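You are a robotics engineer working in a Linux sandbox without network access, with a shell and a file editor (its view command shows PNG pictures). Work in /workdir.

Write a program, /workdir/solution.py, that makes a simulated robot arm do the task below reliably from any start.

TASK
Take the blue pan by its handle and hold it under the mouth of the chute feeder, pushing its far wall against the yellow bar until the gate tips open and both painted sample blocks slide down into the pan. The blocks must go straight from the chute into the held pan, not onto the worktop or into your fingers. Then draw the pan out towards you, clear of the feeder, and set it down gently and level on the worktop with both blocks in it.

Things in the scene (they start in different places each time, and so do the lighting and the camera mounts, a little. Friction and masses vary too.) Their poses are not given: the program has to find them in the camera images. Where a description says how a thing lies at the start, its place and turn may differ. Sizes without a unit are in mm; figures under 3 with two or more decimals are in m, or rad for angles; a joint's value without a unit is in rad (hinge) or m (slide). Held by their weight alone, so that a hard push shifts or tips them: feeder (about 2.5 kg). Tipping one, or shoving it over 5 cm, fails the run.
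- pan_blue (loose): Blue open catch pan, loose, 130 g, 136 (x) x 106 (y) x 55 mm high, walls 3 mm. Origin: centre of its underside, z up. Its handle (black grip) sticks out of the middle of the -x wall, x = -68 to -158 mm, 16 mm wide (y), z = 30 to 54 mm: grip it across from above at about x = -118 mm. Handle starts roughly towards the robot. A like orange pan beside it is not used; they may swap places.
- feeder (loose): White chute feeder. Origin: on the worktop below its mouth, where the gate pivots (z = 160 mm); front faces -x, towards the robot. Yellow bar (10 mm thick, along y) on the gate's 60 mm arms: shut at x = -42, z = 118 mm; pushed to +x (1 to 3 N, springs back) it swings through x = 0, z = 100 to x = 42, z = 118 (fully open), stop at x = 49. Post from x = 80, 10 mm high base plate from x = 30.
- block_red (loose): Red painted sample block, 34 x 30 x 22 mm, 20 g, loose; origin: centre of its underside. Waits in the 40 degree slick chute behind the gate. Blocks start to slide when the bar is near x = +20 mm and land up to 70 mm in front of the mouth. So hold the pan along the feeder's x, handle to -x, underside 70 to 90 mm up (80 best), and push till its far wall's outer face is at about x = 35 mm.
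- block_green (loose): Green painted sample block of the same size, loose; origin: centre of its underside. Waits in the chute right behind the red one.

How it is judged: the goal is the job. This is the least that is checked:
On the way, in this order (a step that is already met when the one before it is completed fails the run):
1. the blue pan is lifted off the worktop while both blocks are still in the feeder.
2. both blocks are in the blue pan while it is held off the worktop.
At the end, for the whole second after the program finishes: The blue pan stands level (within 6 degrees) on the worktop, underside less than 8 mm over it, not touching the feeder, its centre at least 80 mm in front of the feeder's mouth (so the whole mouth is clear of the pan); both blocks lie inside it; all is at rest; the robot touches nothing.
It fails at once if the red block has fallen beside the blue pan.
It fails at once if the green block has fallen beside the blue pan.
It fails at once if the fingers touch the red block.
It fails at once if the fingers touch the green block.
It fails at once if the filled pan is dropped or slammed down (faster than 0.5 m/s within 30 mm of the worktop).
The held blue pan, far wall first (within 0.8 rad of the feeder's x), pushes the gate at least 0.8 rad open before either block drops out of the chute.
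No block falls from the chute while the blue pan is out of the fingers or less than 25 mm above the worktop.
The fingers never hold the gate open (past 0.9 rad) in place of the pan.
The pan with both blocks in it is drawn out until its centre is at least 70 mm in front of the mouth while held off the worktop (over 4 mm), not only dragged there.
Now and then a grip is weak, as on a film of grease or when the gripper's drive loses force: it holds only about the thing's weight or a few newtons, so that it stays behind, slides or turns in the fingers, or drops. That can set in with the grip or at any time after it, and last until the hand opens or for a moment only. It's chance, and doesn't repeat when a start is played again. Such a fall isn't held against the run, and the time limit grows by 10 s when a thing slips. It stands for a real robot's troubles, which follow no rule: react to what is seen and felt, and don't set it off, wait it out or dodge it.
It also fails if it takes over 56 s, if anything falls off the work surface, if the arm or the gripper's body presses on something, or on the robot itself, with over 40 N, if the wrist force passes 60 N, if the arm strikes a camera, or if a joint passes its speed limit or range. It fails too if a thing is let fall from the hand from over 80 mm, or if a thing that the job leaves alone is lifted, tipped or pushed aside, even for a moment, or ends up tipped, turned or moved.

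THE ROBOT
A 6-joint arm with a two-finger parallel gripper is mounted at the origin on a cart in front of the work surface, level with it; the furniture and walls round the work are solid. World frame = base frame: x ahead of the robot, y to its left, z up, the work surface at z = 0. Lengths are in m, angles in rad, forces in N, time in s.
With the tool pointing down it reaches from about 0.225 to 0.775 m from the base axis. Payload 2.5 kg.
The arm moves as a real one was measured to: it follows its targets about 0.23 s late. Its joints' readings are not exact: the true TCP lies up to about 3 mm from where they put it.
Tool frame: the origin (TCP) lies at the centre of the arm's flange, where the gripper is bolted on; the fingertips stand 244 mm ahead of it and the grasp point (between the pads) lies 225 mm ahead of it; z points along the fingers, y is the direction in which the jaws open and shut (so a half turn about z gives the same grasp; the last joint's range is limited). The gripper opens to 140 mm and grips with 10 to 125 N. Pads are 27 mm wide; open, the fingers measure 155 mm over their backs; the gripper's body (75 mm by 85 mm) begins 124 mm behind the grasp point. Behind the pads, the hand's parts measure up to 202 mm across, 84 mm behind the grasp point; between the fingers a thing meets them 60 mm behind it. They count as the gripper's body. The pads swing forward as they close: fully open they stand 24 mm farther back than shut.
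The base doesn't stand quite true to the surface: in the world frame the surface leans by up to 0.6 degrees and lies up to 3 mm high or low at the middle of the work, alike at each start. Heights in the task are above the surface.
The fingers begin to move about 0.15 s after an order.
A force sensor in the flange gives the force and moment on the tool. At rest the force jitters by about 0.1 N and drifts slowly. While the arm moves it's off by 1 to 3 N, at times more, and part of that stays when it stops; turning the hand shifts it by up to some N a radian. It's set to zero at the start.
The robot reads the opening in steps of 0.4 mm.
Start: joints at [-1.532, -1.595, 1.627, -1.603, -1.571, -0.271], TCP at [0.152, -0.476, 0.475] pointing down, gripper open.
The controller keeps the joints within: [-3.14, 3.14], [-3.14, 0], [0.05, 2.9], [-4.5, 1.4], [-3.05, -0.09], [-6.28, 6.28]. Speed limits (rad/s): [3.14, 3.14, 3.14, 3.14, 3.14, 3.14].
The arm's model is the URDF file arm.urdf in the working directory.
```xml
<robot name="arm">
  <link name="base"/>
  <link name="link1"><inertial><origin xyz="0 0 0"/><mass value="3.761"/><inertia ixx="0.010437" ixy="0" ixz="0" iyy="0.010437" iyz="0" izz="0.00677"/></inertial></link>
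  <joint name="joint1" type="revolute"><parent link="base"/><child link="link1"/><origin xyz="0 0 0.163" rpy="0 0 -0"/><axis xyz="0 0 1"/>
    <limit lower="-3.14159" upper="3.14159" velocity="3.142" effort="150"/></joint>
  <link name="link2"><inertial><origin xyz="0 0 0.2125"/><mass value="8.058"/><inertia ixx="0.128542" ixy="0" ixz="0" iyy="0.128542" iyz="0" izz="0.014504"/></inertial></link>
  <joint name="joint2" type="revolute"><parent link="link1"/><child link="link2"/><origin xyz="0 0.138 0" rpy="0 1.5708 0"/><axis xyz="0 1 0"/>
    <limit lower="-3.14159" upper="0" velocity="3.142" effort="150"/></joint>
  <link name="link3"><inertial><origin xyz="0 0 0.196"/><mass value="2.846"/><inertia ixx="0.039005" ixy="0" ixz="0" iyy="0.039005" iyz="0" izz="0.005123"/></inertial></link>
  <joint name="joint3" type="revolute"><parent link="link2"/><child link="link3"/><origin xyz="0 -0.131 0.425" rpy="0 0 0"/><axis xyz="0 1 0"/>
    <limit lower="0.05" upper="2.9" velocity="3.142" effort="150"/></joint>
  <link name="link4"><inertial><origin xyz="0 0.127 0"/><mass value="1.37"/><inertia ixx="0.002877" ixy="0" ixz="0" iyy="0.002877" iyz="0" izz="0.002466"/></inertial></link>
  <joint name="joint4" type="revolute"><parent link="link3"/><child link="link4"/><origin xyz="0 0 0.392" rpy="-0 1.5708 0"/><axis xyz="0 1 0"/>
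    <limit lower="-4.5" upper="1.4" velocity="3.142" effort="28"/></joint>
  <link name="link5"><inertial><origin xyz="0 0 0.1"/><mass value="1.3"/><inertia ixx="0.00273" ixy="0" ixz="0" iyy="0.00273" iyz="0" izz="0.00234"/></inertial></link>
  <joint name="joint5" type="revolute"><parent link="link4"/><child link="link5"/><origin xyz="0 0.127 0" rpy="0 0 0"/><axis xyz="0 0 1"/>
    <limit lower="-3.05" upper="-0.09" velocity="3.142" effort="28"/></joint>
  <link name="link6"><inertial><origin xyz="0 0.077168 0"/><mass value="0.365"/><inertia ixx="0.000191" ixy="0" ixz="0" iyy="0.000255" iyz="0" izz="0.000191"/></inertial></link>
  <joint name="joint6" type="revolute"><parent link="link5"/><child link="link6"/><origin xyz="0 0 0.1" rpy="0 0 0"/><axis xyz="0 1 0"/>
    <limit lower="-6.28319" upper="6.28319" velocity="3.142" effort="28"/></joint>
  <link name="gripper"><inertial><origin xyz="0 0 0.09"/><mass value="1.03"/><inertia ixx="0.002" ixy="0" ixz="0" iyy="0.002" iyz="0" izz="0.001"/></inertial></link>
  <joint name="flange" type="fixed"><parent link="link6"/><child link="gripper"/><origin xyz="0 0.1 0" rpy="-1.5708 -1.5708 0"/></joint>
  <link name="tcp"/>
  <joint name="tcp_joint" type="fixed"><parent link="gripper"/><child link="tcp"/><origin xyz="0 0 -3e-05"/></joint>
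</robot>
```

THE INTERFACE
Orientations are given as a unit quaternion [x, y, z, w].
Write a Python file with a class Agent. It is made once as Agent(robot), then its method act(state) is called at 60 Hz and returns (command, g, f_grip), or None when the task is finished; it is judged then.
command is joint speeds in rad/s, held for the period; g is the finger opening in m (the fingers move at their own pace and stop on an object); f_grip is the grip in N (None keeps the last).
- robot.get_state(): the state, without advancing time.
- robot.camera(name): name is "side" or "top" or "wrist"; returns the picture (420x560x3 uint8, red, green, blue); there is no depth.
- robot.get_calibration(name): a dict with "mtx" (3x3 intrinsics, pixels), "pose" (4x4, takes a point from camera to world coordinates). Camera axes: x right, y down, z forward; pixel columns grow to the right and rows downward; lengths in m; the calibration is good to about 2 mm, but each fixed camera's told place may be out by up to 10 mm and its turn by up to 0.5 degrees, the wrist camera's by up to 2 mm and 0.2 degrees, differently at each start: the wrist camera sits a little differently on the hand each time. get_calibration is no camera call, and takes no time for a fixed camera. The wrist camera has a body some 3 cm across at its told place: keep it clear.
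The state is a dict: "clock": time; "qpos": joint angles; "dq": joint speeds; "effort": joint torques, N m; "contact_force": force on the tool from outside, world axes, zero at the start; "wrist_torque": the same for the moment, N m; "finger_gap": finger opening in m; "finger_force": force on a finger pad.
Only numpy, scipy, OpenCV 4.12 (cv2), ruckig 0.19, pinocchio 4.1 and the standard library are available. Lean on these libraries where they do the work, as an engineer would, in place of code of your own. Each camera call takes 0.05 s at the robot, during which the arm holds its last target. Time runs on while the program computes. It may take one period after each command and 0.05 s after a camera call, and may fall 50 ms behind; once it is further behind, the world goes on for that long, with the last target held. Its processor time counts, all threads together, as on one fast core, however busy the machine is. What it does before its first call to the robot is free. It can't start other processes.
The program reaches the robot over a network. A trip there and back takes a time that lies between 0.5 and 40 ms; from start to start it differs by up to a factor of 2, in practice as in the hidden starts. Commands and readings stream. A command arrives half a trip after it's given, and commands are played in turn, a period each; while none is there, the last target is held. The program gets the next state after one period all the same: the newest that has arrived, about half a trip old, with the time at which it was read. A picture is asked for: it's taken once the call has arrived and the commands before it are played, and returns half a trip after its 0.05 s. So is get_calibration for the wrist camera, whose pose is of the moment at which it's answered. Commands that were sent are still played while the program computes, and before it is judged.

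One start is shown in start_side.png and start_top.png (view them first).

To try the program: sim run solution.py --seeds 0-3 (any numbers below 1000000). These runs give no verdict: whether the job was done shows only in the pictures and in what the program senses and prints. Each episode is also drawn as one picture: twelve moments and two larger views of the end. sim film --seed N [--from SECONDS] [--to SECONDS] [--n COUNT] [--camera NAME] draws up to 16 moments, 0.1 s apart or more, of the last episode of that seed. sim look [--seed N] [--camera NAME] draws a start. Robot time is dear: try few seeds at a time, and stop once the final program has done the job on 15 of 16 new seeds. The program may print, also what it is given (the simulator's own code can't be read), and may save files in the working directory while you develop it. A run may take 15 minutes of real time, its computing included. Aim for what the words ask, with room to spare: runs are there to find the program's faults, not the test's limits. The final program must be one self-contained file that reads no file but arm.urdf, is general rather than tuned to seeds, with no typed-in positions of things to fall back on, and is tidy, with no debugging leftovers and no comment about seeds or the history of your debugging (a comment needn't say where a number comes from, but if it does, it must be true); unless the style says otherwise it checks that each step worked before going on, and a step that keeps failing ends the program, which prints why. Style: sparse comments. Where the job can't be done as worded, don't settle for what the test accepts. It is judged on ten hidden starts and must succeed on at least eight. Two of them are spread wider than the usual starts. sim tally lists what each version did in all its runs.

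View /workdir/start_side.png

View /workdir/start_top.png

```bash
cd /workdir; ls -la; sim --help; sim run --help; sim film --help; sim look --help; nproc; python -V
```

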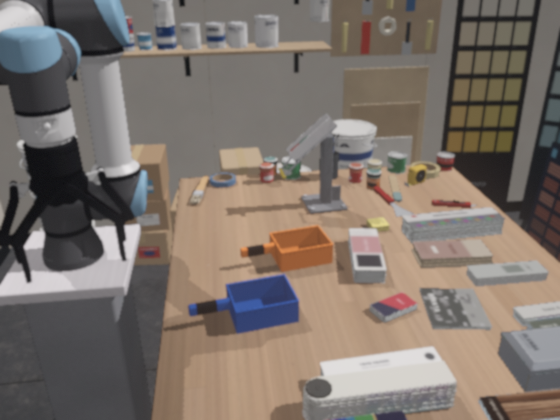

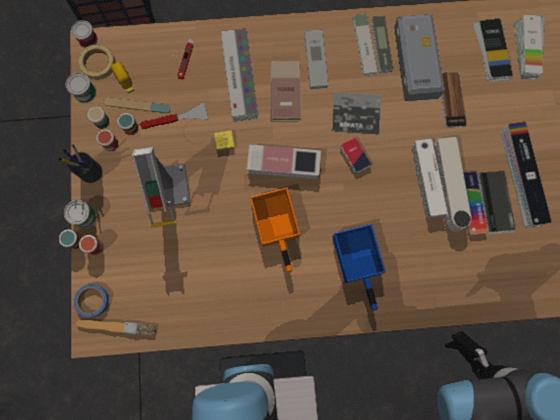

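```text
total 604
drwxr-xr-x  3 agent agent   4096 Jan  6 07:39 .
drwxr-xr-x 23 root  root    4096 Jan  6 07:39 ..
-rw-r--r--  1 agent agent   2853 Jan  1  1970 arm.urdf
drwxr-xr-x  2 agent agent   4096 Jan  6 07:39 pics
-rw-r--r--  1 agent agent 251230 Jan  1  1970 start_side.png
-rw-r--r--  1 agent agent 345051 Jan  1  1970 start_top.png
usage: sim [-h] {run,look,film,tally} ...

positional arguments:
  {run,look,film,tally}

options:
  -h, --help            show this help message and exit
usage: sim run [-h] [--seeds SEEDS] [--film] program

positional arguments:
  program

options:
  -h, --help     show this help message and exit
  --seeds SEEDS
  --film
usage: sim film [-h] [--seed SEED] [--from START] [--to STOP] [--n N]
                [--camera CAMERA]

options:
  -h, --help       show this help message and exit
  --seed SEED
  --from START
  --to STOP
  --n N
  --camera CAMERA
usage: sim look [-h] [--seed SEED] [--camera CAMERA]

options:
  -h, --help       show this help message and exit
  --seed SEED
  --camera CAMERA
4
Python 3.13.15
```

```bash
cd /workdir; cat arm.urdf | head -5; for s in 1 2 3; do sim look --seed $s; done; sim look --seed 1 --camera wrist; ls pics; sim tally
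```

```text
<robot name="arm">
  <link name="base"/>
  <link name="link1"><inertial><origin xyz="0 0 0"/><mass value="3.761"/><inertia ixx="0.010437" ixy="0" ixz="0" iyy="0.010437" iyz="0" izz="0.00677"/></inertial></link>
  <joint name="joint1" type="revolute"><parent link="base"/><child link="link1"/><origin xyz="0 0 0.163" rpy="0 0 -0"/><axis xyz="0 0 1"/>
    <limit lower="-3.14159" upper="3.14159" velocity="3.142" effort="150"/></joint>
picture: /workdir/pics/look_1.png
picture: /workdir/pics/look_2.png
picture: /workdir/pics/look_3.png
picture: /workdir/pics/look_4.png
look_1.png
look_2.png
look_3.png
look_4.png
no runs yet
```

View /workdir/pics/look_1.png

View /workdir/pics/look_2.png

View /workdir/pics/look_3.png

View /workdir/pics/look_4.png

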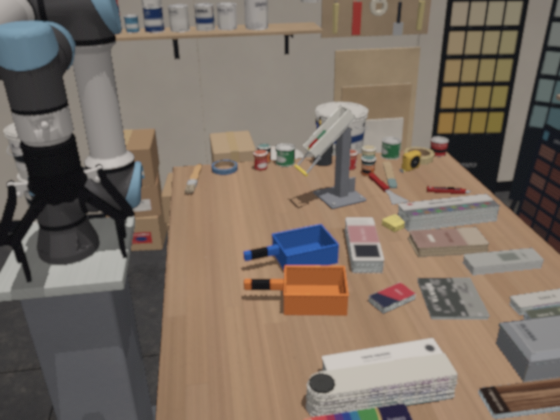

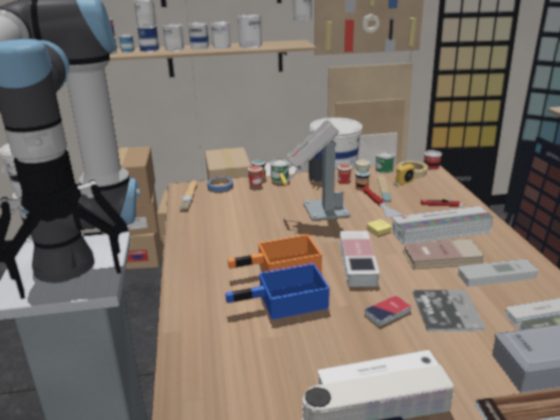

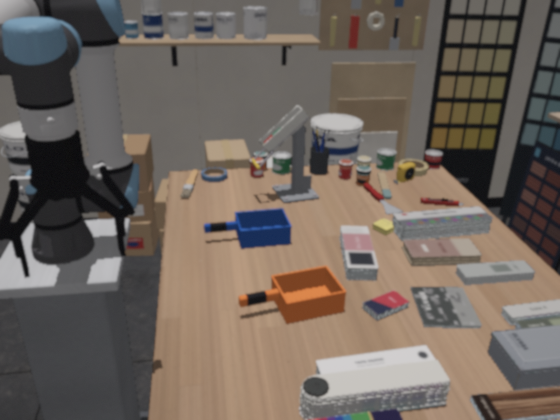

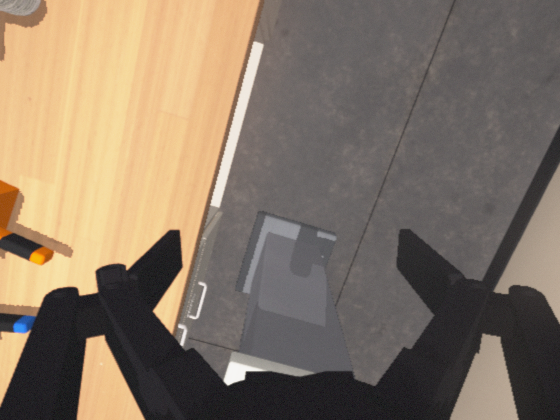

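```bash
cd /workdir; mkdir -p d; cat > probe0.py <<'E'
import numpy as np, cv2, pickle, time, os, glob
class Agent:
    def __init__(s, robot): s.r=robot
    def act(s, st):
        d={'st':st}
        for n in ['top','side','wrist']:
            d[n]=(s.r.camera(n), s.r.get_calibration(n))
        k=len(glob.glob('d/p0_*.pkl'))
        pickle.dump(d,open(f'd/p0_{k}.pkl','wb'))
        if k==0:
            np.set_printoptions(precision=4,suppress=True)
            print(st); [print(n,d[n][1]) for n in ['top','side','wrist']]
        return None
E
time sim run probe0.py --seeds 0-11; ls d pics
```

```text
seed 0: ran (1.46 s)
  peaks (forces smoothed over 0.04 s; joint_speed as a share of its limit): {'wrist_N': 0.03, 'joint_speed': 0.0}
seed 1: ran (1.47 s)
  peaks (forces smoothed over 0.04 s; joint_speed as a share of its limit): {'wrist_N': 0.03, 'joint_speed': 0.0}
seed 2: ran (1.46 s)
  peaks (forces smoothed over 0.04 s; joint_speed as a share of its limit): {'wrist_N': 0.03, 'joint_speed': 0.0}
  printed:
    {'clock': 0.0, 'qpos': array([-1.5322, -1.5945,  1.6272, -1.6035, -1.5708, -0.2713]), 'dq': array([-0.0003, -0.0005,  0.0012,  0.0001,  0.0011, -0.0008]), 'effort': array([  0.0401, -22.6318, -23.6933,  -2.6537,  -0.0018,  -0.0173]), 'contact_force': array([0., 0., 0.]), 'wrist_torque': array([-0.0001,  0.0008,  0.0006]), 'finger_force': 0.0, 'finger_gap': 0.140049}
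    top {'mtx': array([[514.3877,   0.    , 276.0103],
           [  0.    , 514.3877, 213.7932],
           [  0.    ,   0.    ,   1.    ]]), 'pose': array([[-0.0296, -0.9805,  0.1942,  0.2993],
           [-0.9995,  0.03  , -0.0007, -0.0714],
           [-0.0052, -0.1941, -0.981 ,  1.4487],
           [ 0.    ,  0.    ,  0.    ,  1.    ]])}
    side {'mtx': array([[529.5197,   0.    , 283.7917],
           [  0.    , 529.5197, 207.086 ],
           [  0.    ,   0.    ,   1.    ]]), 'pose': array([[ 0.9866, -0.0818,  0.1414,  0.3857],
           [-0.163 , -0.4399,  0.8831, -1.2346],
           [-0.0101, -0.8943, -0.4473,  0.7449],
           [ 0.    ,  0.    ,  0.    ,  1.    ]])}
    wrist {'mtx': array([[327.6929,   0.    , 281.9123],
           [  0.    , 327.6929, 201.3087],
           [  0.    ,   0.    ,   1.    ]]), 'pose': array([[-0.9525, -0.2956, -0.0726,  0.1812],
           [-0.3044,  0.9257,  0.2247, -0.5486],
           [ 0.0008,  0.2361, -0.9717,  0.454 ],
           [ 0.    ,  0.    ,  0.    ,  1.    ]])}
seed 3: ran (1.47 s)
  peaks (forces smoothed over 0.04 s; joint_speed as a share of its limit): {'wrist_N': 0.03, 'joint_speed': 0.0}
seed 4: ran (1.47 s)
  peaks (forces smoothed over 0.04 s; joint_speed as a share of its limit): {'wrist_N': 0.03, 'joint_speed': 0.0}
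seed 5: ran (1.47 s)
  peaks (forces smoothed over 0.04 s; joint_speed as a share of its limit): {'wrist_N': 0.03, 'joint_speed': 0.0}
seed 6: ran (1.46 s)
  peaks (forces smoothed over 0.04 s; joint_speed as a share of its limit): {'wrist_N': 0.03, 'joint_speed': 0.0}
seed 7: ran (1.47 s)
  peaks (forces smoothed over 0.04 s; joint_speed as a share of its limit): {'wrist_N': 0.03, 'joint_speed': 0.0}
seed 8: ran (1.46 s)
  peaks (forces smoothed over 0.04 s; joint_speed as a share of its limit): {'wrist_N': 0.03, 'joint_speed': 0.0}
seed 9: ran (1.46 s)
  peaks (forces smoothed over 0.04 s; joint_speed as a share of its limit): {'wrist_N': 0.03, 'joint_speed': 0.0}
seed 10: ran (1.47 s)
  peaks (forces smoothed over 0.04 s; joint_speed as a share of its limit): {'wrist_N': 0.03, 'joint_speed': 0.0}
seed 11: ran (1.47 s)
  peaks (forces smoothed over 0.04 s; joint_speed as a share of its limit): {'wrist_N': 0.03, 'joint_speed': 0.0}
12 run
d:
p0_0.pkl
p0_1.pkl
p0_10.pkl
p0_11.pkl
p0_2.pkl
p0_3.pkl
p0_4.pkl
p0_5.pkl
p0_6.pkl
p0_7.pkl
p0_8.pkl
p0_9.pkl

pics:
look_1.png
look_2.png
look_3.png
look_4.png

real	0m14.899s
user	0m0.028s
sys	0m0.010s
```

```bash
cd /workdir; cat > m.py <<'E'
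import pickle,cv2,numpy as np
D=[pickle.load(open(f'd/p0_{k}.pkl','rb')) for k in range(12)]
im=[d['top'][0][70:370,40:440,::-1] for d in D]
cv2.imwrite('d/m.png',np.vstack([np.hstack(im[i*4:i*4+4]) for i in range(3)]))
for d in D: print(d['top'][1]['pose'][:3,3].round(3), d['top'][1]['mtx'][0].round(1), d['wrist'][1]['pose'][:3,3].round(3))
E
python m.py
```

View /workdir/d/m.png

```text
[ 0.299 -0.071  1.449] [514.4   0.  276. ] [ 0.181 -0.549  0.454]
[ 0.314 -0.072  1.443] [514.4   0.  276. ] [ 0.181 -0.549  0.454]
[ 0.31  -0.062  1.415] [514.4   0.  276. ] [ 0.181 -0.549  0.454]
[ 0.315 -0.053  1.423] [514.4   0.  276. ] [ 0.181 -0.549  0.454]
[ 0.313 -0.065  1.41 ] [514.4   0.  276. ] [ 0.181 -0.549  0.454]
[ 0.294 -0.083  1.445] [514.4   0.  276. ] [ 0.181 -0.549  0.454]
[ 0.288 -0.065  1.441] [514.4   0.  276. ] [ 0.181 -0.549  0.454]
[ 0.31  -0.055  1.413] [514.4   0.  276. ] [ 0.181 -0.549  0.454]
[ 0.301 -0.071  1.447] [514.4   0.  276. ] [ 0.181 -0.549  0.454]
[ 0.287 -0.06   1.437] [514.4   0.  276. ] [ 0.181 -0.549  0.454]
[ 0.288 -0.067  1.441] [514.4   0.  276. ] [ 0.181 -0.549  0.454]
[ 0.287 -0.067  1.415] [514.4   0.  276. ] [ 0.181 -0.549  0.454]
```

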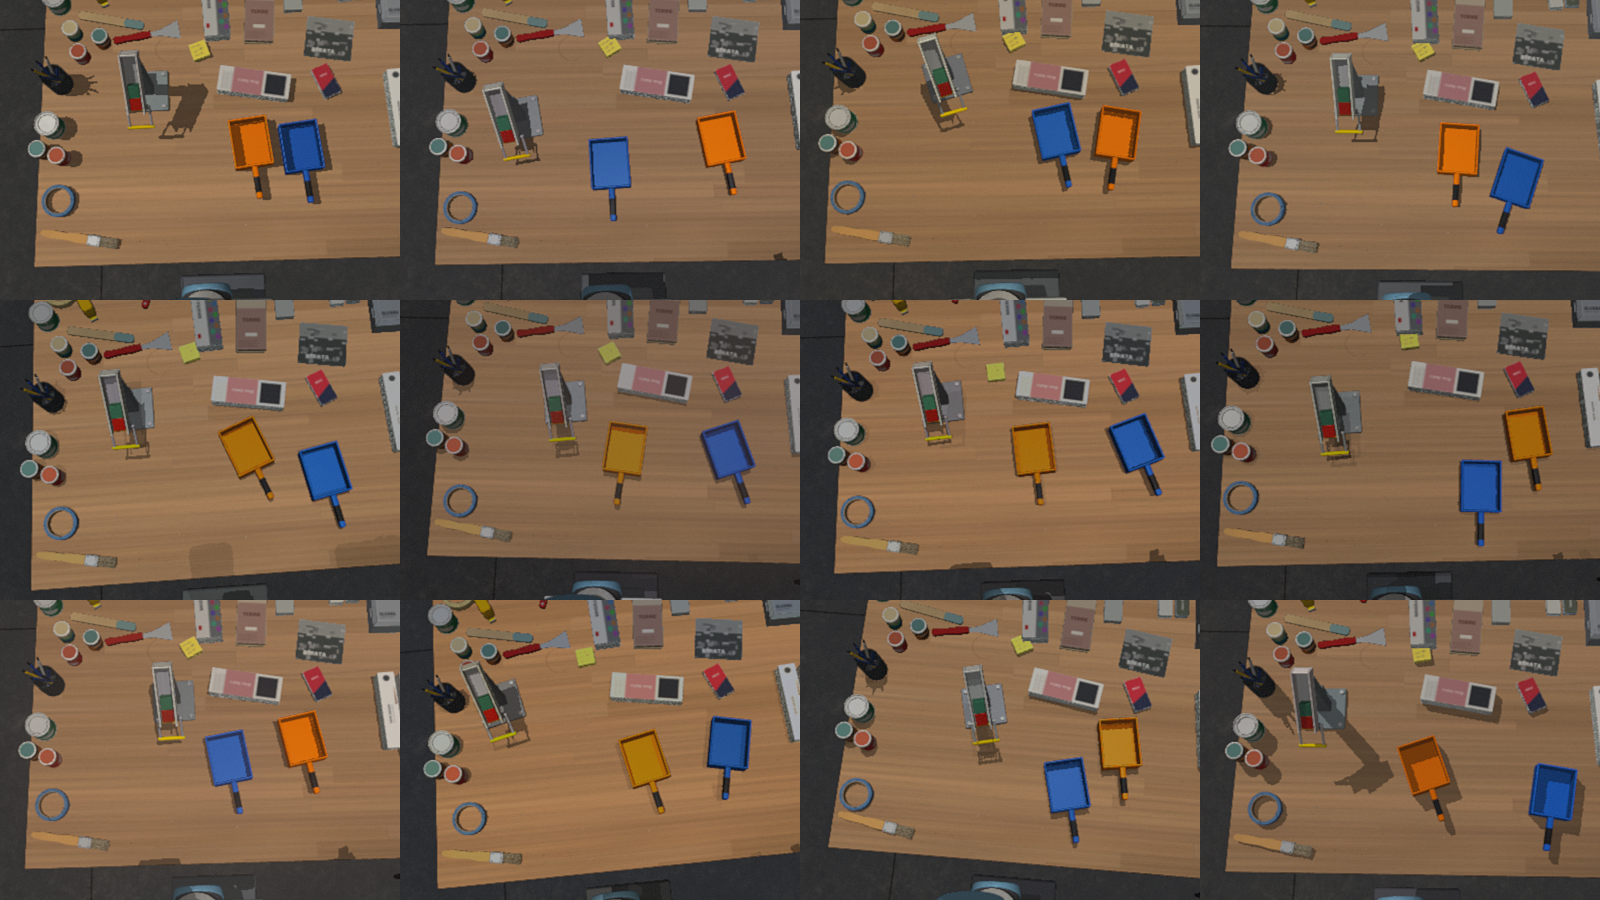

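```bash
cd /workdir; cat > m.py <<'E'
import pickle,cv2,numpy as np,pinocchio as pin
np.set_printoptions(precision=3,suppress=True,linewidth=170)
D=[pickle.load(open(f'd/p0_{k}.pkl','rb')) for k in range(12)]
m=pin.buildModelFromUrdf('arm.urdf');da=m.createData()
pin.framesForwardKinematics(m,da,D[0]['st']['qpos']);T=da.oMf[m.getFrameId('tcp')].homogeneous
print(T)
for k in range(3): print(np.linalg.inv(T)@D[k]['wrist'][1]['pose'])
def bp(c,uv,z):
    r=c['pose'][:3,:3]@np.linalg.solve(c['mtx'],[*uv,1]);o=c['pose'][:3,3];return o+r*(z-o[2])/r[2]
bars=[(140,126),(516,157),(953,112),(1349,131),(126,447),(562,439),(938,438),(1335,453),(171,738),(504,738),(986,742),(1312,745)]
crops=[];
for k,b in enumerate(bars):
    u,v=b[0]%400+40,b[1]%300+70
    im=D[k]['top'][0];h=cv2.cvtColor(im,cv2.COLOR_RGB2HSV)
    print(k,bp(D[k]['top'][1],(u,v),.118),h[v-1:v+2,u].tolist())
    crops.append(cv2.resize(im[v-85:v+15,u-45:u+35,::-1],None,fx=4,fy=4,interpolation=cv2.INTER_CUBIC))
cv2.imwrite('d/m.png',np.vstack([np.hstack(crops[i*4:i*4+4]) for i in range(3)]))
E
python m.py
```

View /workdir/d/m.png

```text
[[ 0.305 -0.952 -0.     0.152]
 [-0.952 -0.305  0.    -0.476]
 [-0.     0.    -1.     0.475]
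 [ 0.     0.     0.     1.   ]]
[[-0.001 -0.972 -0.236  0.078]
 [ 1.    -0.001  0.001 -0.005]
 [-0.001 -0.236  0.972  0.021]
 [ 0.     0.     0.     1.   ]]
[[-0.001 -0.972 -0.236  0.078]
 [ 1.    -0.001  0.001 -0.005]
 [-0.001 -0.236  0.972  0.021]
 [ 0.     0.     0.     1.   ]]
[[-0.001 -0.972 -0.236  0.078]
 [ 1.    -0.001  0.001 -0.005]
 [-0.001 -0.236  0.972  0.021]
 [ 0.     0.     0.     1.   ]]
0 [0.619 0.181 0.118] [[23, 187, 165], [25, 252, 199], [25, 248, 188]]
1 [0.525 0.236 0.118] [[24, 247, 189], [24, 244, 194], [24, 250, 158]]
2 [0.625 0.14  0.118] [[25, 246, 208], [25, 243, 196], [25, 246, 143]]
3 [0.611 0.165 0.118] [[25, 254, 177], [25, 246, 198], [26, 252, 176]]
4 [0.588 0.199 0.118] [[30, 243, 170], [27, 246, 168], [24, 202, 124]]
5 [0.559 0.111 0.118] [[28, 248, 148], [29, 243, 151], [26, 238, 134]]
6 [0.591 0.18  0.118] [[30, 247, 164], [28, 247, 129], [20, 172, 104]]
7 [0.532 0.161 0.118] [[28, 246, 164], [28, 243, 164], [25, 249, 131]]
8 [0.579 0.078 0.118] [[25, 251, 216], [25, 249, 211], [24, 209, 168]]
9 [0.619 0.257 0.118] [[27, 249, 169], [20, 172, 142], [13, 126, 148]]
10 [0.565 0.075 0.118] [[26, 243, 185], [25, 243, 154], [22, 191, 99]]
11 [0.56  0.248 0.118] [[26, 254, 192], [26, 246, 191], [26, 251, 143]]
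```

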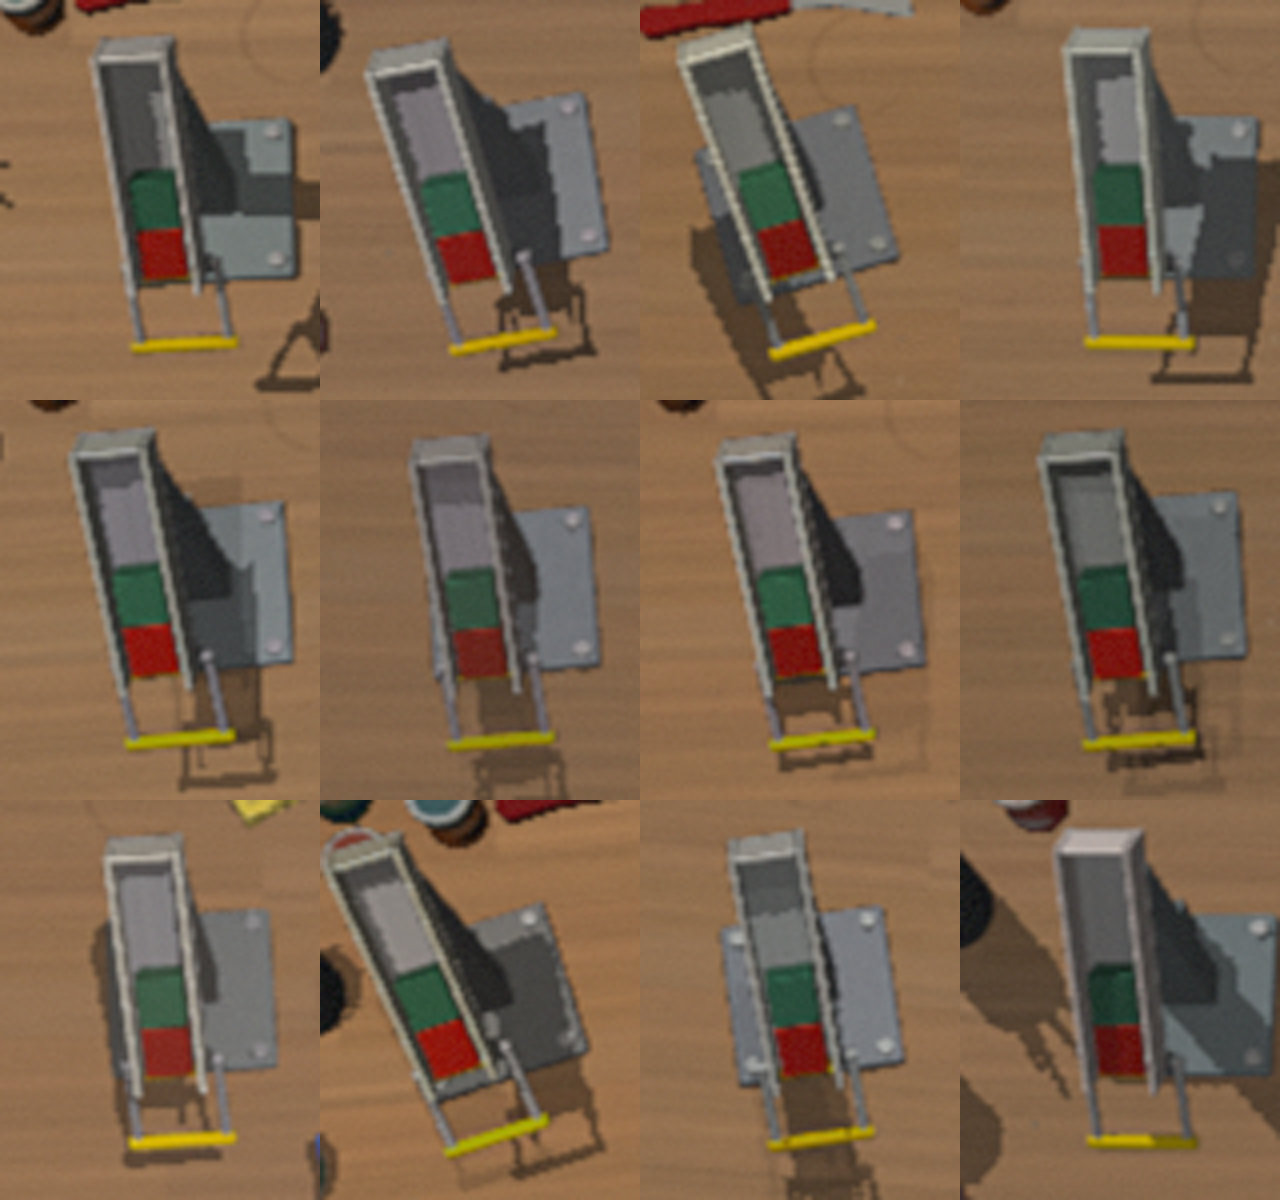

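```bash
cd /workdir; cat > base.py <<'E'
import cv2
import numpy as np
import pinocchio as pin
from ruckig import InputParameter, Ruckig, Trajectory
from scipy.optimize import least_squares
from scipy.spatial.transform import Rotation

cv2.setNumThreads(1)
DT = 1 / 60
GRASP_POINT = 0.225

def frame(x=0., y=0., z=0., yaw=0., pitch=0., roll=0.):
    T = np.eye(4)
    T[:3, :3] = pin.rpy.rpyToMatrix(float(roll), float(pitch), float(yaw))
    T[:3, 3] = x, y, z
    return T

def apply(T, p):
    return np.asarray(p) @ T[:3, :3].T + T[:3, 3]

def heading(T): return np.arctan2(T[1,0],T[0,0])

class View:
    def __init__(self, image, calibration):
        self.image=image
        self.K, self.pose = np.array(calibration["mtx"]), np.array(calibration["pose"])
        self.hsv = cv2.cvtColor(image, cv2.COLOR_RGB2HSV)
    def mask(self, c):
        lo,hi={'blue':((100,110,35),(125,255,255)),'yellow':((21,190,70),(36,255,255)),'green':((55,70,30),(90,255,255)),'red':((0,150,45),(5,255,255))}[c]
        m=cv2.inRange(self.hsv,lo,hi)
        if c=='red': m|=cv2.inRange(self.hsv,(172,150,45),(180,255,255))
        return m
    def lift(self, uv, z):
        uv=np.atleast_2d(uv)
        rays=np.c_[uv,np.ones(len(uv))]@(self.pose[:3,:3]@np.linalg.inv(self.K)).T
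        o=self.pose[:3,3]
        return o+rays*((z-o[2])/rays[:,2:])
    def blobs(self,c,z,n0):
        n,l,s,_=cv2.connectedComponentsWithStats(self.mask(c))
        out=[]
        for i in range(1,n):
            if s[i,4]>=n0:
                v,u=np.nonzero(l==i); out.append(self.lift(np.c_[u,v],z)[:,:2])
        return out

def coarse(v):
    b=max([p for p in v.blobs('blue',.04,300) if p.mean(0)[0]>.25],key=len)
    c=b.mean(0); w,e=np.linalg.eigh(np.cov(b.T)); a=e[:,1]*np.sign(e[0,1])
    pan=frame(*c,0,np.arctan2(a[1],a[0]))
    best=None
    for y in v.blobs('yellow',.118,15):
        for r in v.blobs('red',.19,30):
            for g in v.blobs('green',.21,30):
                Y,R,G=y.mean(0),r.mean(0),g.mean(0)
                e=abs(np.linalg.norm(R-Y)-.05)+abs(np.linalg.norm(G-R)-.028)+abs(np.linalg.norm(G-Y)-.078)
                if best is None or e<best[0]: best=(e,Y,R,G,y)
    e,Y,R,G,y=best
    w,ev=np.linalg.eigh(np.cov(y.T)); a=ev[:,0]*np.sign(ev[0,0])
    return pan,frame(*(Y+.042*a),0,np.arctan2(a[1],a[0])),e

DOWN=frame(roll=np.pi)
class Arm:
    def __init__(self):
        self.model=pin.buildModelFromUrdf('arm.urdf'); self.data=self.model.createData(); self.tcp=self.model.getFrameId('tcp')
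    def fk(self,q):
        pin.framesForwardKinematics(self.model,self.data,q)
        return self.data.oMf[self.tcp].homogeneous@frame(z=GRASP_POINT)
    def ik(self,T,q):
        goal=pin.SE3(T@frame(z=-GRASP_POINT)); q=q.copy()
        for _ in range(20):
            J=pin.computeFrameJacobian(self.model,self.data,q,self.tcp)
            pin.framesForwardKinematics(self.model,self.data,q)
            e=pin.log6(self.data.oMf[self.tcp].actInv(goal)).vector
            if np.linalg.norm(e)<1e-5: return q
            q+=np.linalg.solve(J.T@J+1e-6*np.eye(6),J.T@e)
        raise RuntimeError('ik')

def profile(length,v,a):
    inp=InputParameter(1); inp.current_position=[0.];inp.target_position=[1.]
    inp.max_velocity=[v/length];inp.max_acceleration=[a/length];inp.max_jerk=[8*a/length]
    tr=Trajectory(1);Ruckig(1).calculate(inp,tr)
    return [tr.at_time(min(t,tr.duration))[0][0] for t in np.arange(DT,tr.duration+DT,DT)]

class Base:
    def __init__(s,robot):
        s.arm=Arm(); s.robot=robot; s.gap=.14; s.force=100.; s.job=None; s.log=[]; s.pics=[]
    def act(s,st):
        s.state=st
        if s.job is None: s.q=np.array(st['qpos']); s.job=s.run()
        q=next(s.job,None)
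        if q is None: return None
        s.log.append(dict(st,cmd=q))
        dq=(q-s.q)/DT; s.q=q
        return dq,s.gap,s.force
    def wait(s,t):
        for _ in range(round(t/DT)): yield s.q
    def move(s,T,v=.3,a=.8):
        A=s.arm.fk(s.q); d=T[:3,3]-A[:3,3]; w=pin.log3(A[:3,:3].T@T[:3,:3])
        for u in profile(max(np.linalg.norm(d),.3*np.linalg.norm(w),1e-4),v,a):
            X=np.eye(4);X[:3,:3]=A[:3,:3]@pin.exp3(u*w);X[:3,3]=A[:3,3]+u*d
            yield s.arm.ik(X,s.q)
    def look(s,n,tag=''):
        im=s.robot.camera(n);c=s.robot.get_calibration(n)
        s.pics.append((tag,n,im,c,s.state)); return View(im,c)
E
cat > m.py <<'E'
import pickle
from base import *
np.set_printoptions(precision=3,suppress=True,linewidth=170)
for k in range(12):
    d=pickle.load(open(f'd/p0_{k}.pkl','rb')); p,f,e=coarse(View(*d['top']))
    print(k,p[:2,3],round(heading(p),2),f[:2,3],round(heading(f),2),round(e,3))
E
python m.py
cat base.py > probe1.py; cat >> probe1.py <<'E'
import pickle
class Agent(Base):
    def run(s):
        pan,fd,_=coarse(s.look('top','start')); s.look('side','start')
        yield from s.move(pan@frame(-.118,0,.25)@DOWN,.5,1.2)
        yield from s.wait(.6); s.look('wrist','pan high')
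        for x,z,p in [(-.16,.25,-.24),(-.10,.25,0),(-.13,.17,-.24),(-.2,.17,-.5)]:
            yield from s.move(fd@frame(x,0,z,0,p)@DOWN)
            yield from s.wait(.6); s.look('wrist','feeder')
        yield from s.move(pan@frame(-.118,0,.2)@DOWN)
        for x,z,p in [(-.09,.15,-.24),(-.118,.10,-.24)]:
            yield from s.move(pan@frame(x,0,z,0,p)@DOWN)
            yield from s.wait(.6); s.look('wrist','pan')
        s.look('top','pan')
        pickle.dump((s.pics,s.log),open('d/p1_%d.pkl'%int(fd[1,3]*1000),'wb'))
E
sim run probe1.py --seeds 0-1; ls d
```

```text
0 [ 0.564 -0.253] 0.11 [0.659 0.181] 0.03 0.015
1 [ 0.516 -0.003] 0.07 [0.567 0.242] 0.17 0.015
2 [ 0.584 -0.129] 0.19 [0.666 0.152] 0.28 0.015
3 [ 0.497 -0.28 ] -0.34 [0.652 0.164] -0.0 0.016
4 [ 0.497 -0.315] 0.18 [0.632 0.199] 0.02 0.015
5 [ 0.553 -0.338] 0.34 [0.601 0.115] 0.13 0.015
6 [ 0.572 -0.356] 0.3 [0.635 0.181] 0.08 0.015
7 [ 0.449 -0.216] -0.05 [0.574 0.165] 0.08 0.016
8 [ 0.534 -0.072] 0.16 [0.622 0.079] 0.04 0.015
9 [ 0.559 -0.346] -0.24 [0.665 0.269] 0.24 0.014
10 [ 0.478 -0.148] 0.22 [0.608 0.086] 0.23 0.015
11 [ 0.458 -0.387] -0.18 [0.602 0.249] 0.01 0.014
seed 0: ran (14.93 s, 0.14 s of it while the program computed)
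  peaks (forces smoothed over 0.04 s; joint_speed as a share of its limit): {'wrist_N': 1.51, 'joint_speed': 0.36}
seed 1: ran (14.09 s, 0.12 s of it while the program computed)
  peaks (forces smoothed over 0.04 s; joint_speed as a share of its limit): {'wrist_N': 1.52, 'joint_speed': 0.36}
seed 0 drawn, picture: /workdir/pics/film_14_0.png
seed 1 drawn, picture: /workdir/pics/film_14_1.png
2 run
m.png
p0_0.pkl
p0_1.pkl
p0_10.pkl
p0_11.pkl
p0_2.pkl
p0_3.pkl
p0_4.pkl
p0_5.pkl
p0_6.pkl
p0_7.pkl
p0_8.pkl
p0_9.pkl
p1_151.pkl
p1_164.pkl
```

```bash
cd /workdir; cat > m.py <<'E'
import pickle,cv2,numpy as np
for f in (151,164):
    P,L=pickle.load(open(f'd/p1_{f}.pkl','rb'))
    im=[p[2][:,:,::-1] for p in P[1:]]
    cv2.imwrite(f'd/m{f}.png',np.vstack([np.hstack(im[i*3:i*3+3]) for i in range(3)]))
E
python m.py
```

View /workdir/d/m151.png

View /workdir/d/m164.png

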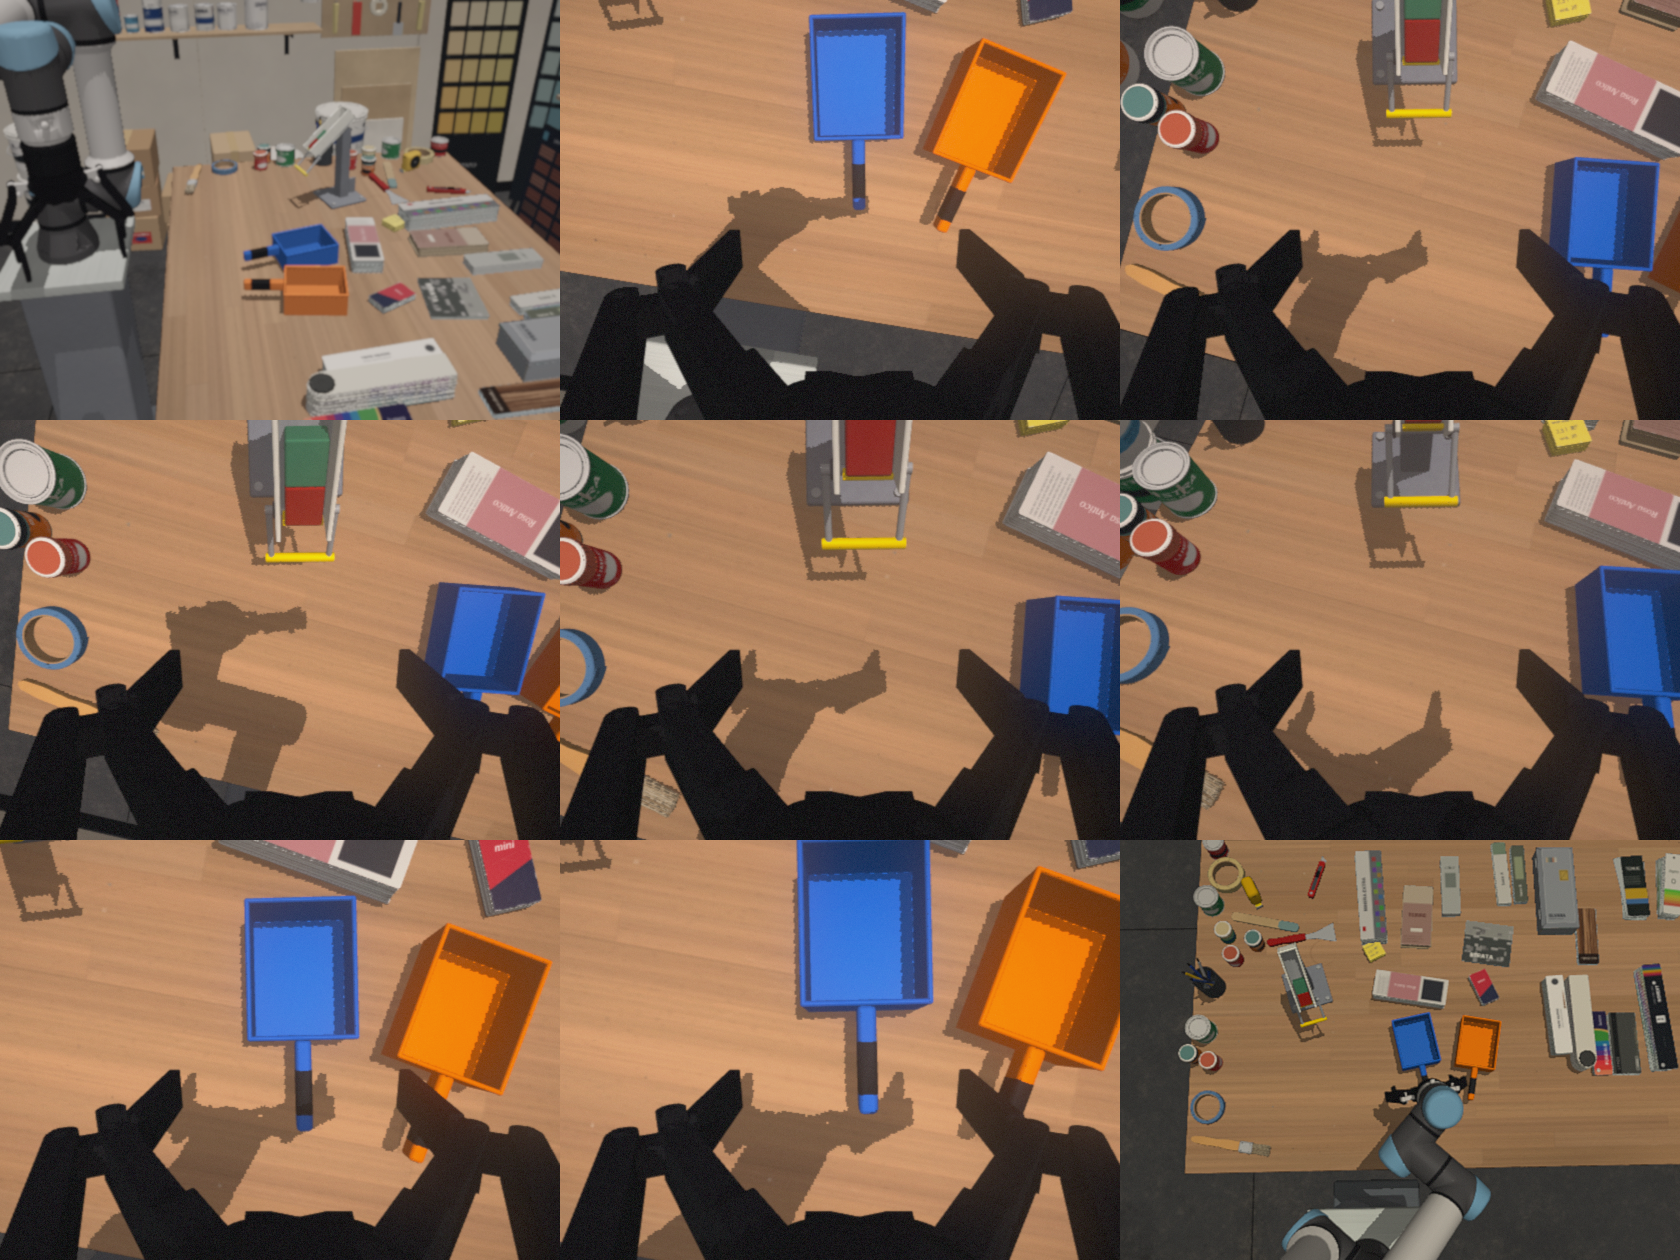

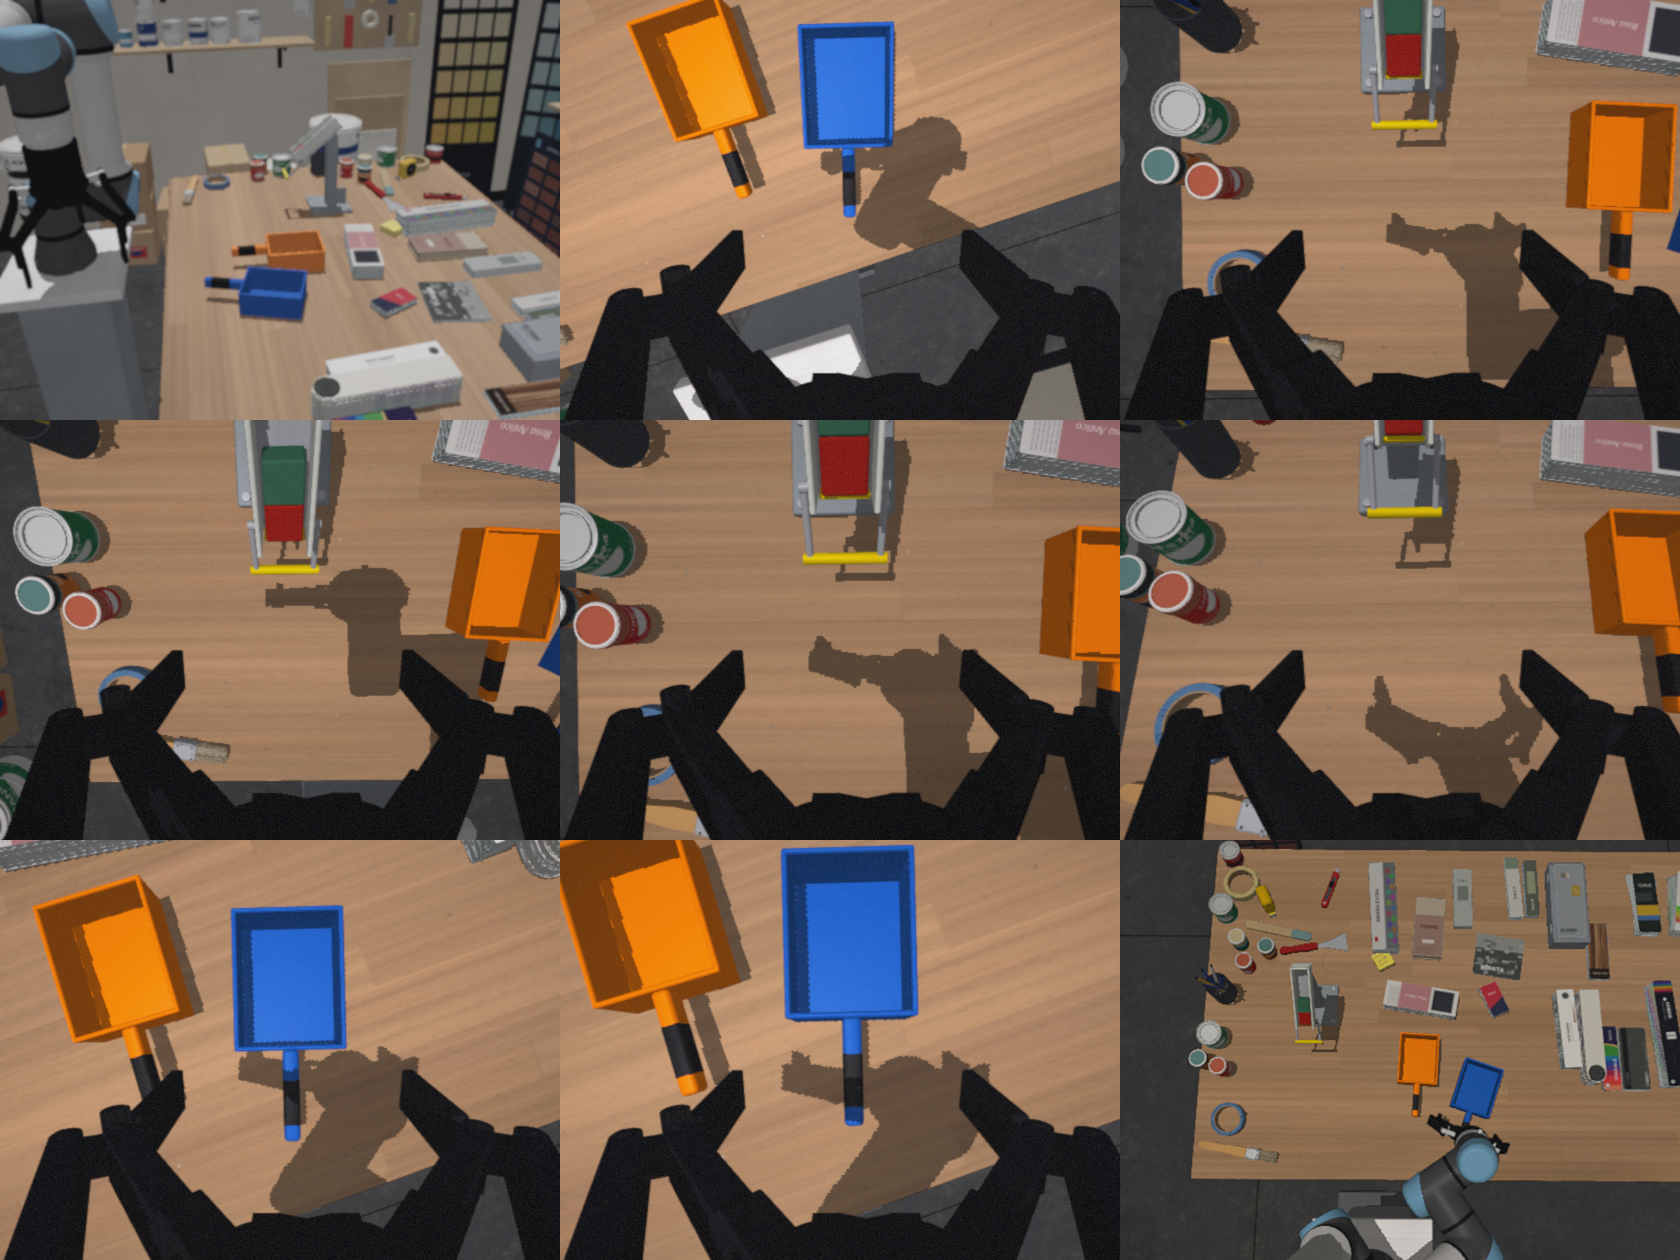

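```bash
cd /workdir; cat > m.py <<'E'
import pickle
from base import *
np.set_printoptions(precision=4,suppress=True,linewidth=170)
arm=Arm()
for f in (151,164):
    P,L=pickle.load(open(f'd/p1_{f}.pkl','rb'))
    print(coarse(View(*P[0][2:4]))[1][:2,3])
    for tag,n,im,c,st in P:
        if n!='wrist': continue
        v=View(im,c); E=np.linalg.inv(arm.fk(st['qpos']))@v.pose
        if tag=='feeder':
            for y in v.blobs('yellow',.118,200):
                w,ev=np.linalg.eigh(np.cov(y.T)); a=ev[:,0]*np.sign(ev[0,0])
                if abs(y.mean(0)[1]-f/1000)<.04: print(y.mean(0),np.arctan2(a[1],a[0]).round(3),np.sqrt(12*w),E[:3,3],[b.mean(0) for b in v.blobs('red',.19,800)])
    t=np.array([l['clock'] for l in L]);q=np.array([l['qpos'] for l in L]);c=np.array([l['cmd'] for l in L])
    F=np.array([l['contact_force'] for l in L]);M=np.array([l['wrist_torque'] for l in L])
    X=np.array([arm.fk(x)[:3,3] for x in q]);C=np.array([arm.fk(x)[:3,3] for x in c])
    if f==151:
        for i in range(0,330,6): print(round(t[i],2),C[i],(X-C)[i],F[i].round(2),M[i].round(3))
E
python m.py; python -c "import matplotlib"
```

```text
[0.6664 0.1519]
[0.6329 0.1298] 0.296 [0.0087 0.0674] [ 0.0777 -0.0053 -0.2039] [array([0.6732, 0.1419])]
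[0.6339 0.1299] 0.291 [0.0086 0.0647] [ 0.0778 -0.0053 -0.2038] [array([0.6743, 0.1421])]
[0.633  0.1297] 0.294 [0.0087 0.0666] [ 0.0777 -0.0053 -0.2038] [array([0.6717, 0.1417])]
[0.6311 0.1287] 0.301 [0.0097 0.0681] [ 0.0777 -0.0053 -0.2039] []
0.0 [ 0.1525 -0.4762  0.2501] [-0. -0.  0.] [0. 0. 0.] [0.006 0.004 0.002]
0.33 [ 0.1542 -0.4744  0.2501] [-0.0018 -0.0018  0.    ] [ 0.04 -0.2  -0.18] [-0.002  0.007  0.002]
0.43 [ 0.1629 -0.4654  0.2501] [-0.0101 -0.0104  0.    ] [-0.52 -0.03 -0.11] [-0.043  0.044  0.002]
0.53 [ 0.18   -0.4478  0.2501] [-0.0244 -0.0251 -0.0001] [-1.72  0.11  0.53] [-0.105  0.101 -0.008]
0.63 [ 0.2054 -0.4216  0.2501] [-0.0417 -0.0432 -0.0001] [-1.48 -0.25 -1.09] [-0.129  0.132 -0.005]
0.73 [ 0.2381 -0.388   0.2501] [-0.0592 -0.0619 -0.    ] [-1.44  0.1  -2.25] [-0.146  0.161 -0.007]
0.83 [ 0.2729 -0.3521  0.2501] [-0.0709 -0.0753  0.0001] [-1.32 -0.42  0.27] [-0.125  0.117  0.016]
0.93 [ 0.3077 -0.3162  0.25  ] [-0.0765 -0.0828  0.0003] [-0.74  0.84 -0.75] [-0.059  0.049  0.017]
1.03 [ 0.3425 -0.2803  0.25  ] [-0.0788 -0.0865  0.0003] [0.16 0.44 1.94] [-0.024  0.007  0.039]
1.13 [ 0.3773 -0.2445  0.25  ] [-0.0797 -0.0884  0.0002] [-0.09  3.02 -0.68] [-0.009 -0.005  0.049]
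1.23 [ 0.4107 -0.2101  0.25  ] [-0.0788 -0.088   0.0002] [ 1.33  4.19 -0.17] [ 0.014 -0.011  0.066]
1.33 [ 0.4374 -0.1826  0.25  ] [-0.0715 -0.0806  0.0002] [3.56 4.38 1.21] [ 0.052 -0.063  0.071]
1.43 [ 0.4557 -0.1637  0.25  ] [-0.0582 -0.0663  0.0003] [ 5.63  7.43 -2.1 ] [ 0.113 -0.117  0.094]
1.53 [ 0.4657 -0.1534  0.25  ] [-0.0416 -0.048   0.0003] [1.9  7.54 0.43] [ 0.154 -0.142  0.103]
1.63 [ 0.4682 -0.1508  0.25  ] [-0.0243 -0.0286  0.0002] [ 1.66  8.25 -0.96] [ 0.174 -0.161  0.107]
1.73 [ 0.4682 -0.1508  0.25  ] [-0.0119 -0.0142  0.0001] [ 2.02  7.93 -0.35] [ 0.166 -0.137  0.114]
1.83 [ 0.4682 -0.1508  0.25  ] [-0.0054 -0.0065  0.    ] [1.55 7.05 0.93] [ 0.112 -0.078  0.108]
1.93 [ 0.4682 -0.1508  0.25  ] [-0.0024 -0.0028  0.0001] [ 2.3   6.97 -0.22] [ 0.068 -0.042  0.113]
2.03 [ 0.4682 -0.1508  0.25  ] [-0.001  -0.0012  0.    ] [1.69 7.06 0.12] [ 0.054 -0.033  0.111]
2.13 [ 0.4682 -0.1508  0.25  ] [-0.0005 -0.0005  0.    ] [ 0.92  6.73 -0.17] [ 0.038 -0.012  0.107]
2.23 [ 0.4682 -0.1508  0.25  ] [-0.0002 -0.0002 -0.    ] [ 1.5   6.38 -0.4 ] [ 0.038 -0.009  0.107]
2.39 [ 0.4683 -0.1505  0.25  ] [-0.0001 -0.0004 -0.    ] [ 1.13  6.6  -0.31] [ 0.03  -0.007  0.114]
2.49 [ 0.4691 -0.146   0.25  ] [-0.0008 -0.0048  0.    ] [ 1.03  6.9  -0.41] [ 0.006 -0.001  0.116]
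2.59 [ 0.4711 -0.1338  0.25  ] [-0.0027 -0.0157 -0.    ] [ 1.3   6.76 -0.39] [-0.034 -0.003  0.114]
2.69 [ 0.4746 -0.1138  0.25  ] [-0.0053 -0.0309 -0.0001] [1.42 5.59 0.38] [-0.075  0.001  0.113]
2.79 [ 0.4793 -0.0867  0.25  ] [-0.008  -0.0475 -0.0001] [1.11 5.9  0.93] [-0.101  0.029  0.115]
2.89 [ 0.4844 -0.0571  0.25  ] [-0.0098 -0.0598 -0.0001] [0.57 6.37 0.47] [-0.091  0.052  0.107]
2.99 [ 0.4895 -0.0276  0.25  ] [-0.0105 -0.0663 -0.0001] [ 0.25  5.78 -0.1 ] [-0.061  0.084  0.105]
3.09 [0.4946 0.002  0.25  ] [-0.0107 -0.0695 -0.    ] [ 0.69  6.55 -1.53] [-0.035  0.134  0.12 ]
3.19 [0.4996 0.0315 0.25  ] [-0.0107 -0.0709 -0.0001] [ 1.7   6.1  -0.91] [-0.041  0.178  0.107]
3.29 [0.5046 0.0603 0.25  ] [-0.0105 -0.0707 -0.    ] [ 1.43  7.49 -0.44] [-0.043  0.216  0.108]
3.39 [0.5086 0.0834 0.25  ] [-0.0095 -0.0649 -0.0002] [1.15 5.85 0.46] [-0.027  0.272  0.114]
3.49 [0.5112 0.0987 0.25  ] [-0.0074 -0.0527 -0.0001] [ 0.42  6.46 -0.79] [0.006 0.323 0.124]
3.59 [0.5125 0.1062 0.25  ] [-0.0051 -0.0367 -0.0001] [ 0.37  7.34 -0.81] [0.014 0.353 0.132]
3.69 [0.5127 0.1075 0.25  ] [-0.0027 -0.0206 -0.    ] [-0.41  6.97 -0.16] [0.022 0.389 0.127]
3.79 [0.5127 0.1075 0.25  ] [-0.0013 -0.0098 -0.    ] [0.7  7.56 0.98] [-0.018  0.398  0.134]
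3.89 [0.5127 0.1075 0.25  ] [-0.0006 -0.0045 -0.0001] [-0.02  6.8   1.39] [-0.059  0.391  0.127]
3.99 [0.5127 0.1075 0.25  ] [-0.0003 -0.002   0.    ] [-0.46  6.75  0.94] [-0.094  0.415  0.121]
4.09 [0.5127 0.1075 0.25  ] [-0.0001 -0.0008 -0.    ] [0.07 7.21 0.37] [-0.1    0.429  0.119]
4.19 [0.5127 0.1075 0.25  ] [-0.     -0.0004  0.    ] [0.02 6.65 0.74] [-0.109  0.42   0.108]
4.29 [0.5127 0.1075 0.25  ] [-0.     -0.0002  0.    ] [0.03 6.9  0.68] [-0.12   0.422  0.111]
4.44 [0.5132 0.1076 0.25  ] [-0.0005 -0.0002  0.    ] [-0.08  6.67  0.66] [-0.121  0.42   0.115]
4.54 [0.5178 0.1089 0.25  ] [-0.0051 -0.0015 -0.    ] [-0.41  6.67  0.46] [-0.126  0.459  0.112]
4.64 [0.5287 0.1121 0.25  ] [-0.0147 -0.0043  0.    ] [-0.35  6.17  1.25] [-0.144  0.502  0.118]
4.74 [0.5438 0.1164 0.25  ] [-0.0252 -0.0073  0.0002] [-0.15  6.63  0.86] [-0.14   0.518  0.127]
4.84 [0.5581 0.1206 0.25  ] [-0.0305 -0.0091  0.0007] [-0.04  6.87  0.88] [-0.113  0.405  0.121]
4.94 [0.5672 0.1232 0.25  ] [-0.0274 -0.0084  0.001 ] [0.85 6.64 1.13] [-0.053  0.21   0.118]
5.04 [0.5702 0.1241 0.25  ] [-0.0181 -0.0059  0.001 ] [0.67 7.69 0.71] [0.006 0.023 0.129]
5.14 [0.5704 0.1241 0.25  ] [-0.0092 -0.0031  0.0006] [2.38 7.13 0.82] [ 0.042 -0.08   0.122]
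5.24 [0.5704 0.1241 0.25  ] [-0.0042 -0.0015  0.0002] [ 1.41  8.01 -0.5 ] [ 0.048 -0.058  0.127]
5.34 [0.5704 0.1241 0.25  ] [-0.0019 -0.0007  0.    ] [0.96 6.98 0.09] [ 0.043 -0.033  0.116]
5.44 [0.5704 0.1241 0.25  ] [-0.0008 -0.0003 -0.    ] [1.1  6.77 0.41] [ 0.039 -0.029  0.11 ]
5.54 [0.5704 0.1241 0.25  ] [-0.0004 -0.0001 -0.    ] [1.37 7.15 0.38] [ 0.037 -0.02   0.114]
5.64 [0.5704 0.1241 0.25  ] [-0.0002 -0.     -0.    ] [ 0.82  7.05 -0.1 ] [ 0.039 -0.015  0.113]
5.8 [0.5703 0.1241 0.25  ] [-0. -0.  0.] [0.68 6.97 0.25] [ 0.035 -0.014  0.117]
[0.6523 0.1641]
[0.6018 0.1661] 0.012 [0.0088 0.066 ] [ 0.0777 -0.0053 -0.2039] [array([0.6439, 0.168 ])]
[0.603  0.1664] 0.01 [0.0089 0.0638] [ 0.0778 -0.0053 -0.2039] [array([0.6447, 0.1677])]
[0.6018 0.1666] 0.015 [0.0088 0.0657] [ 0.0777 -0.0053 -0.2038] [array([0.6438, 0.168 ])]
[0.6832 0.1675] 0.002 [0.0071 0.0394] [ 0.0777 -0.0053 -0.2039] []
[0.5997 0.1665] 0.016 [0.0103 0.0678] [ 0.0777 -0.0053 -0.2039] []
Traceback (most recent call last):
  File "<string>", line 1, in <module>
    import matplotlib
ModuleNotFoundError: No module named 'matplotlib'
```

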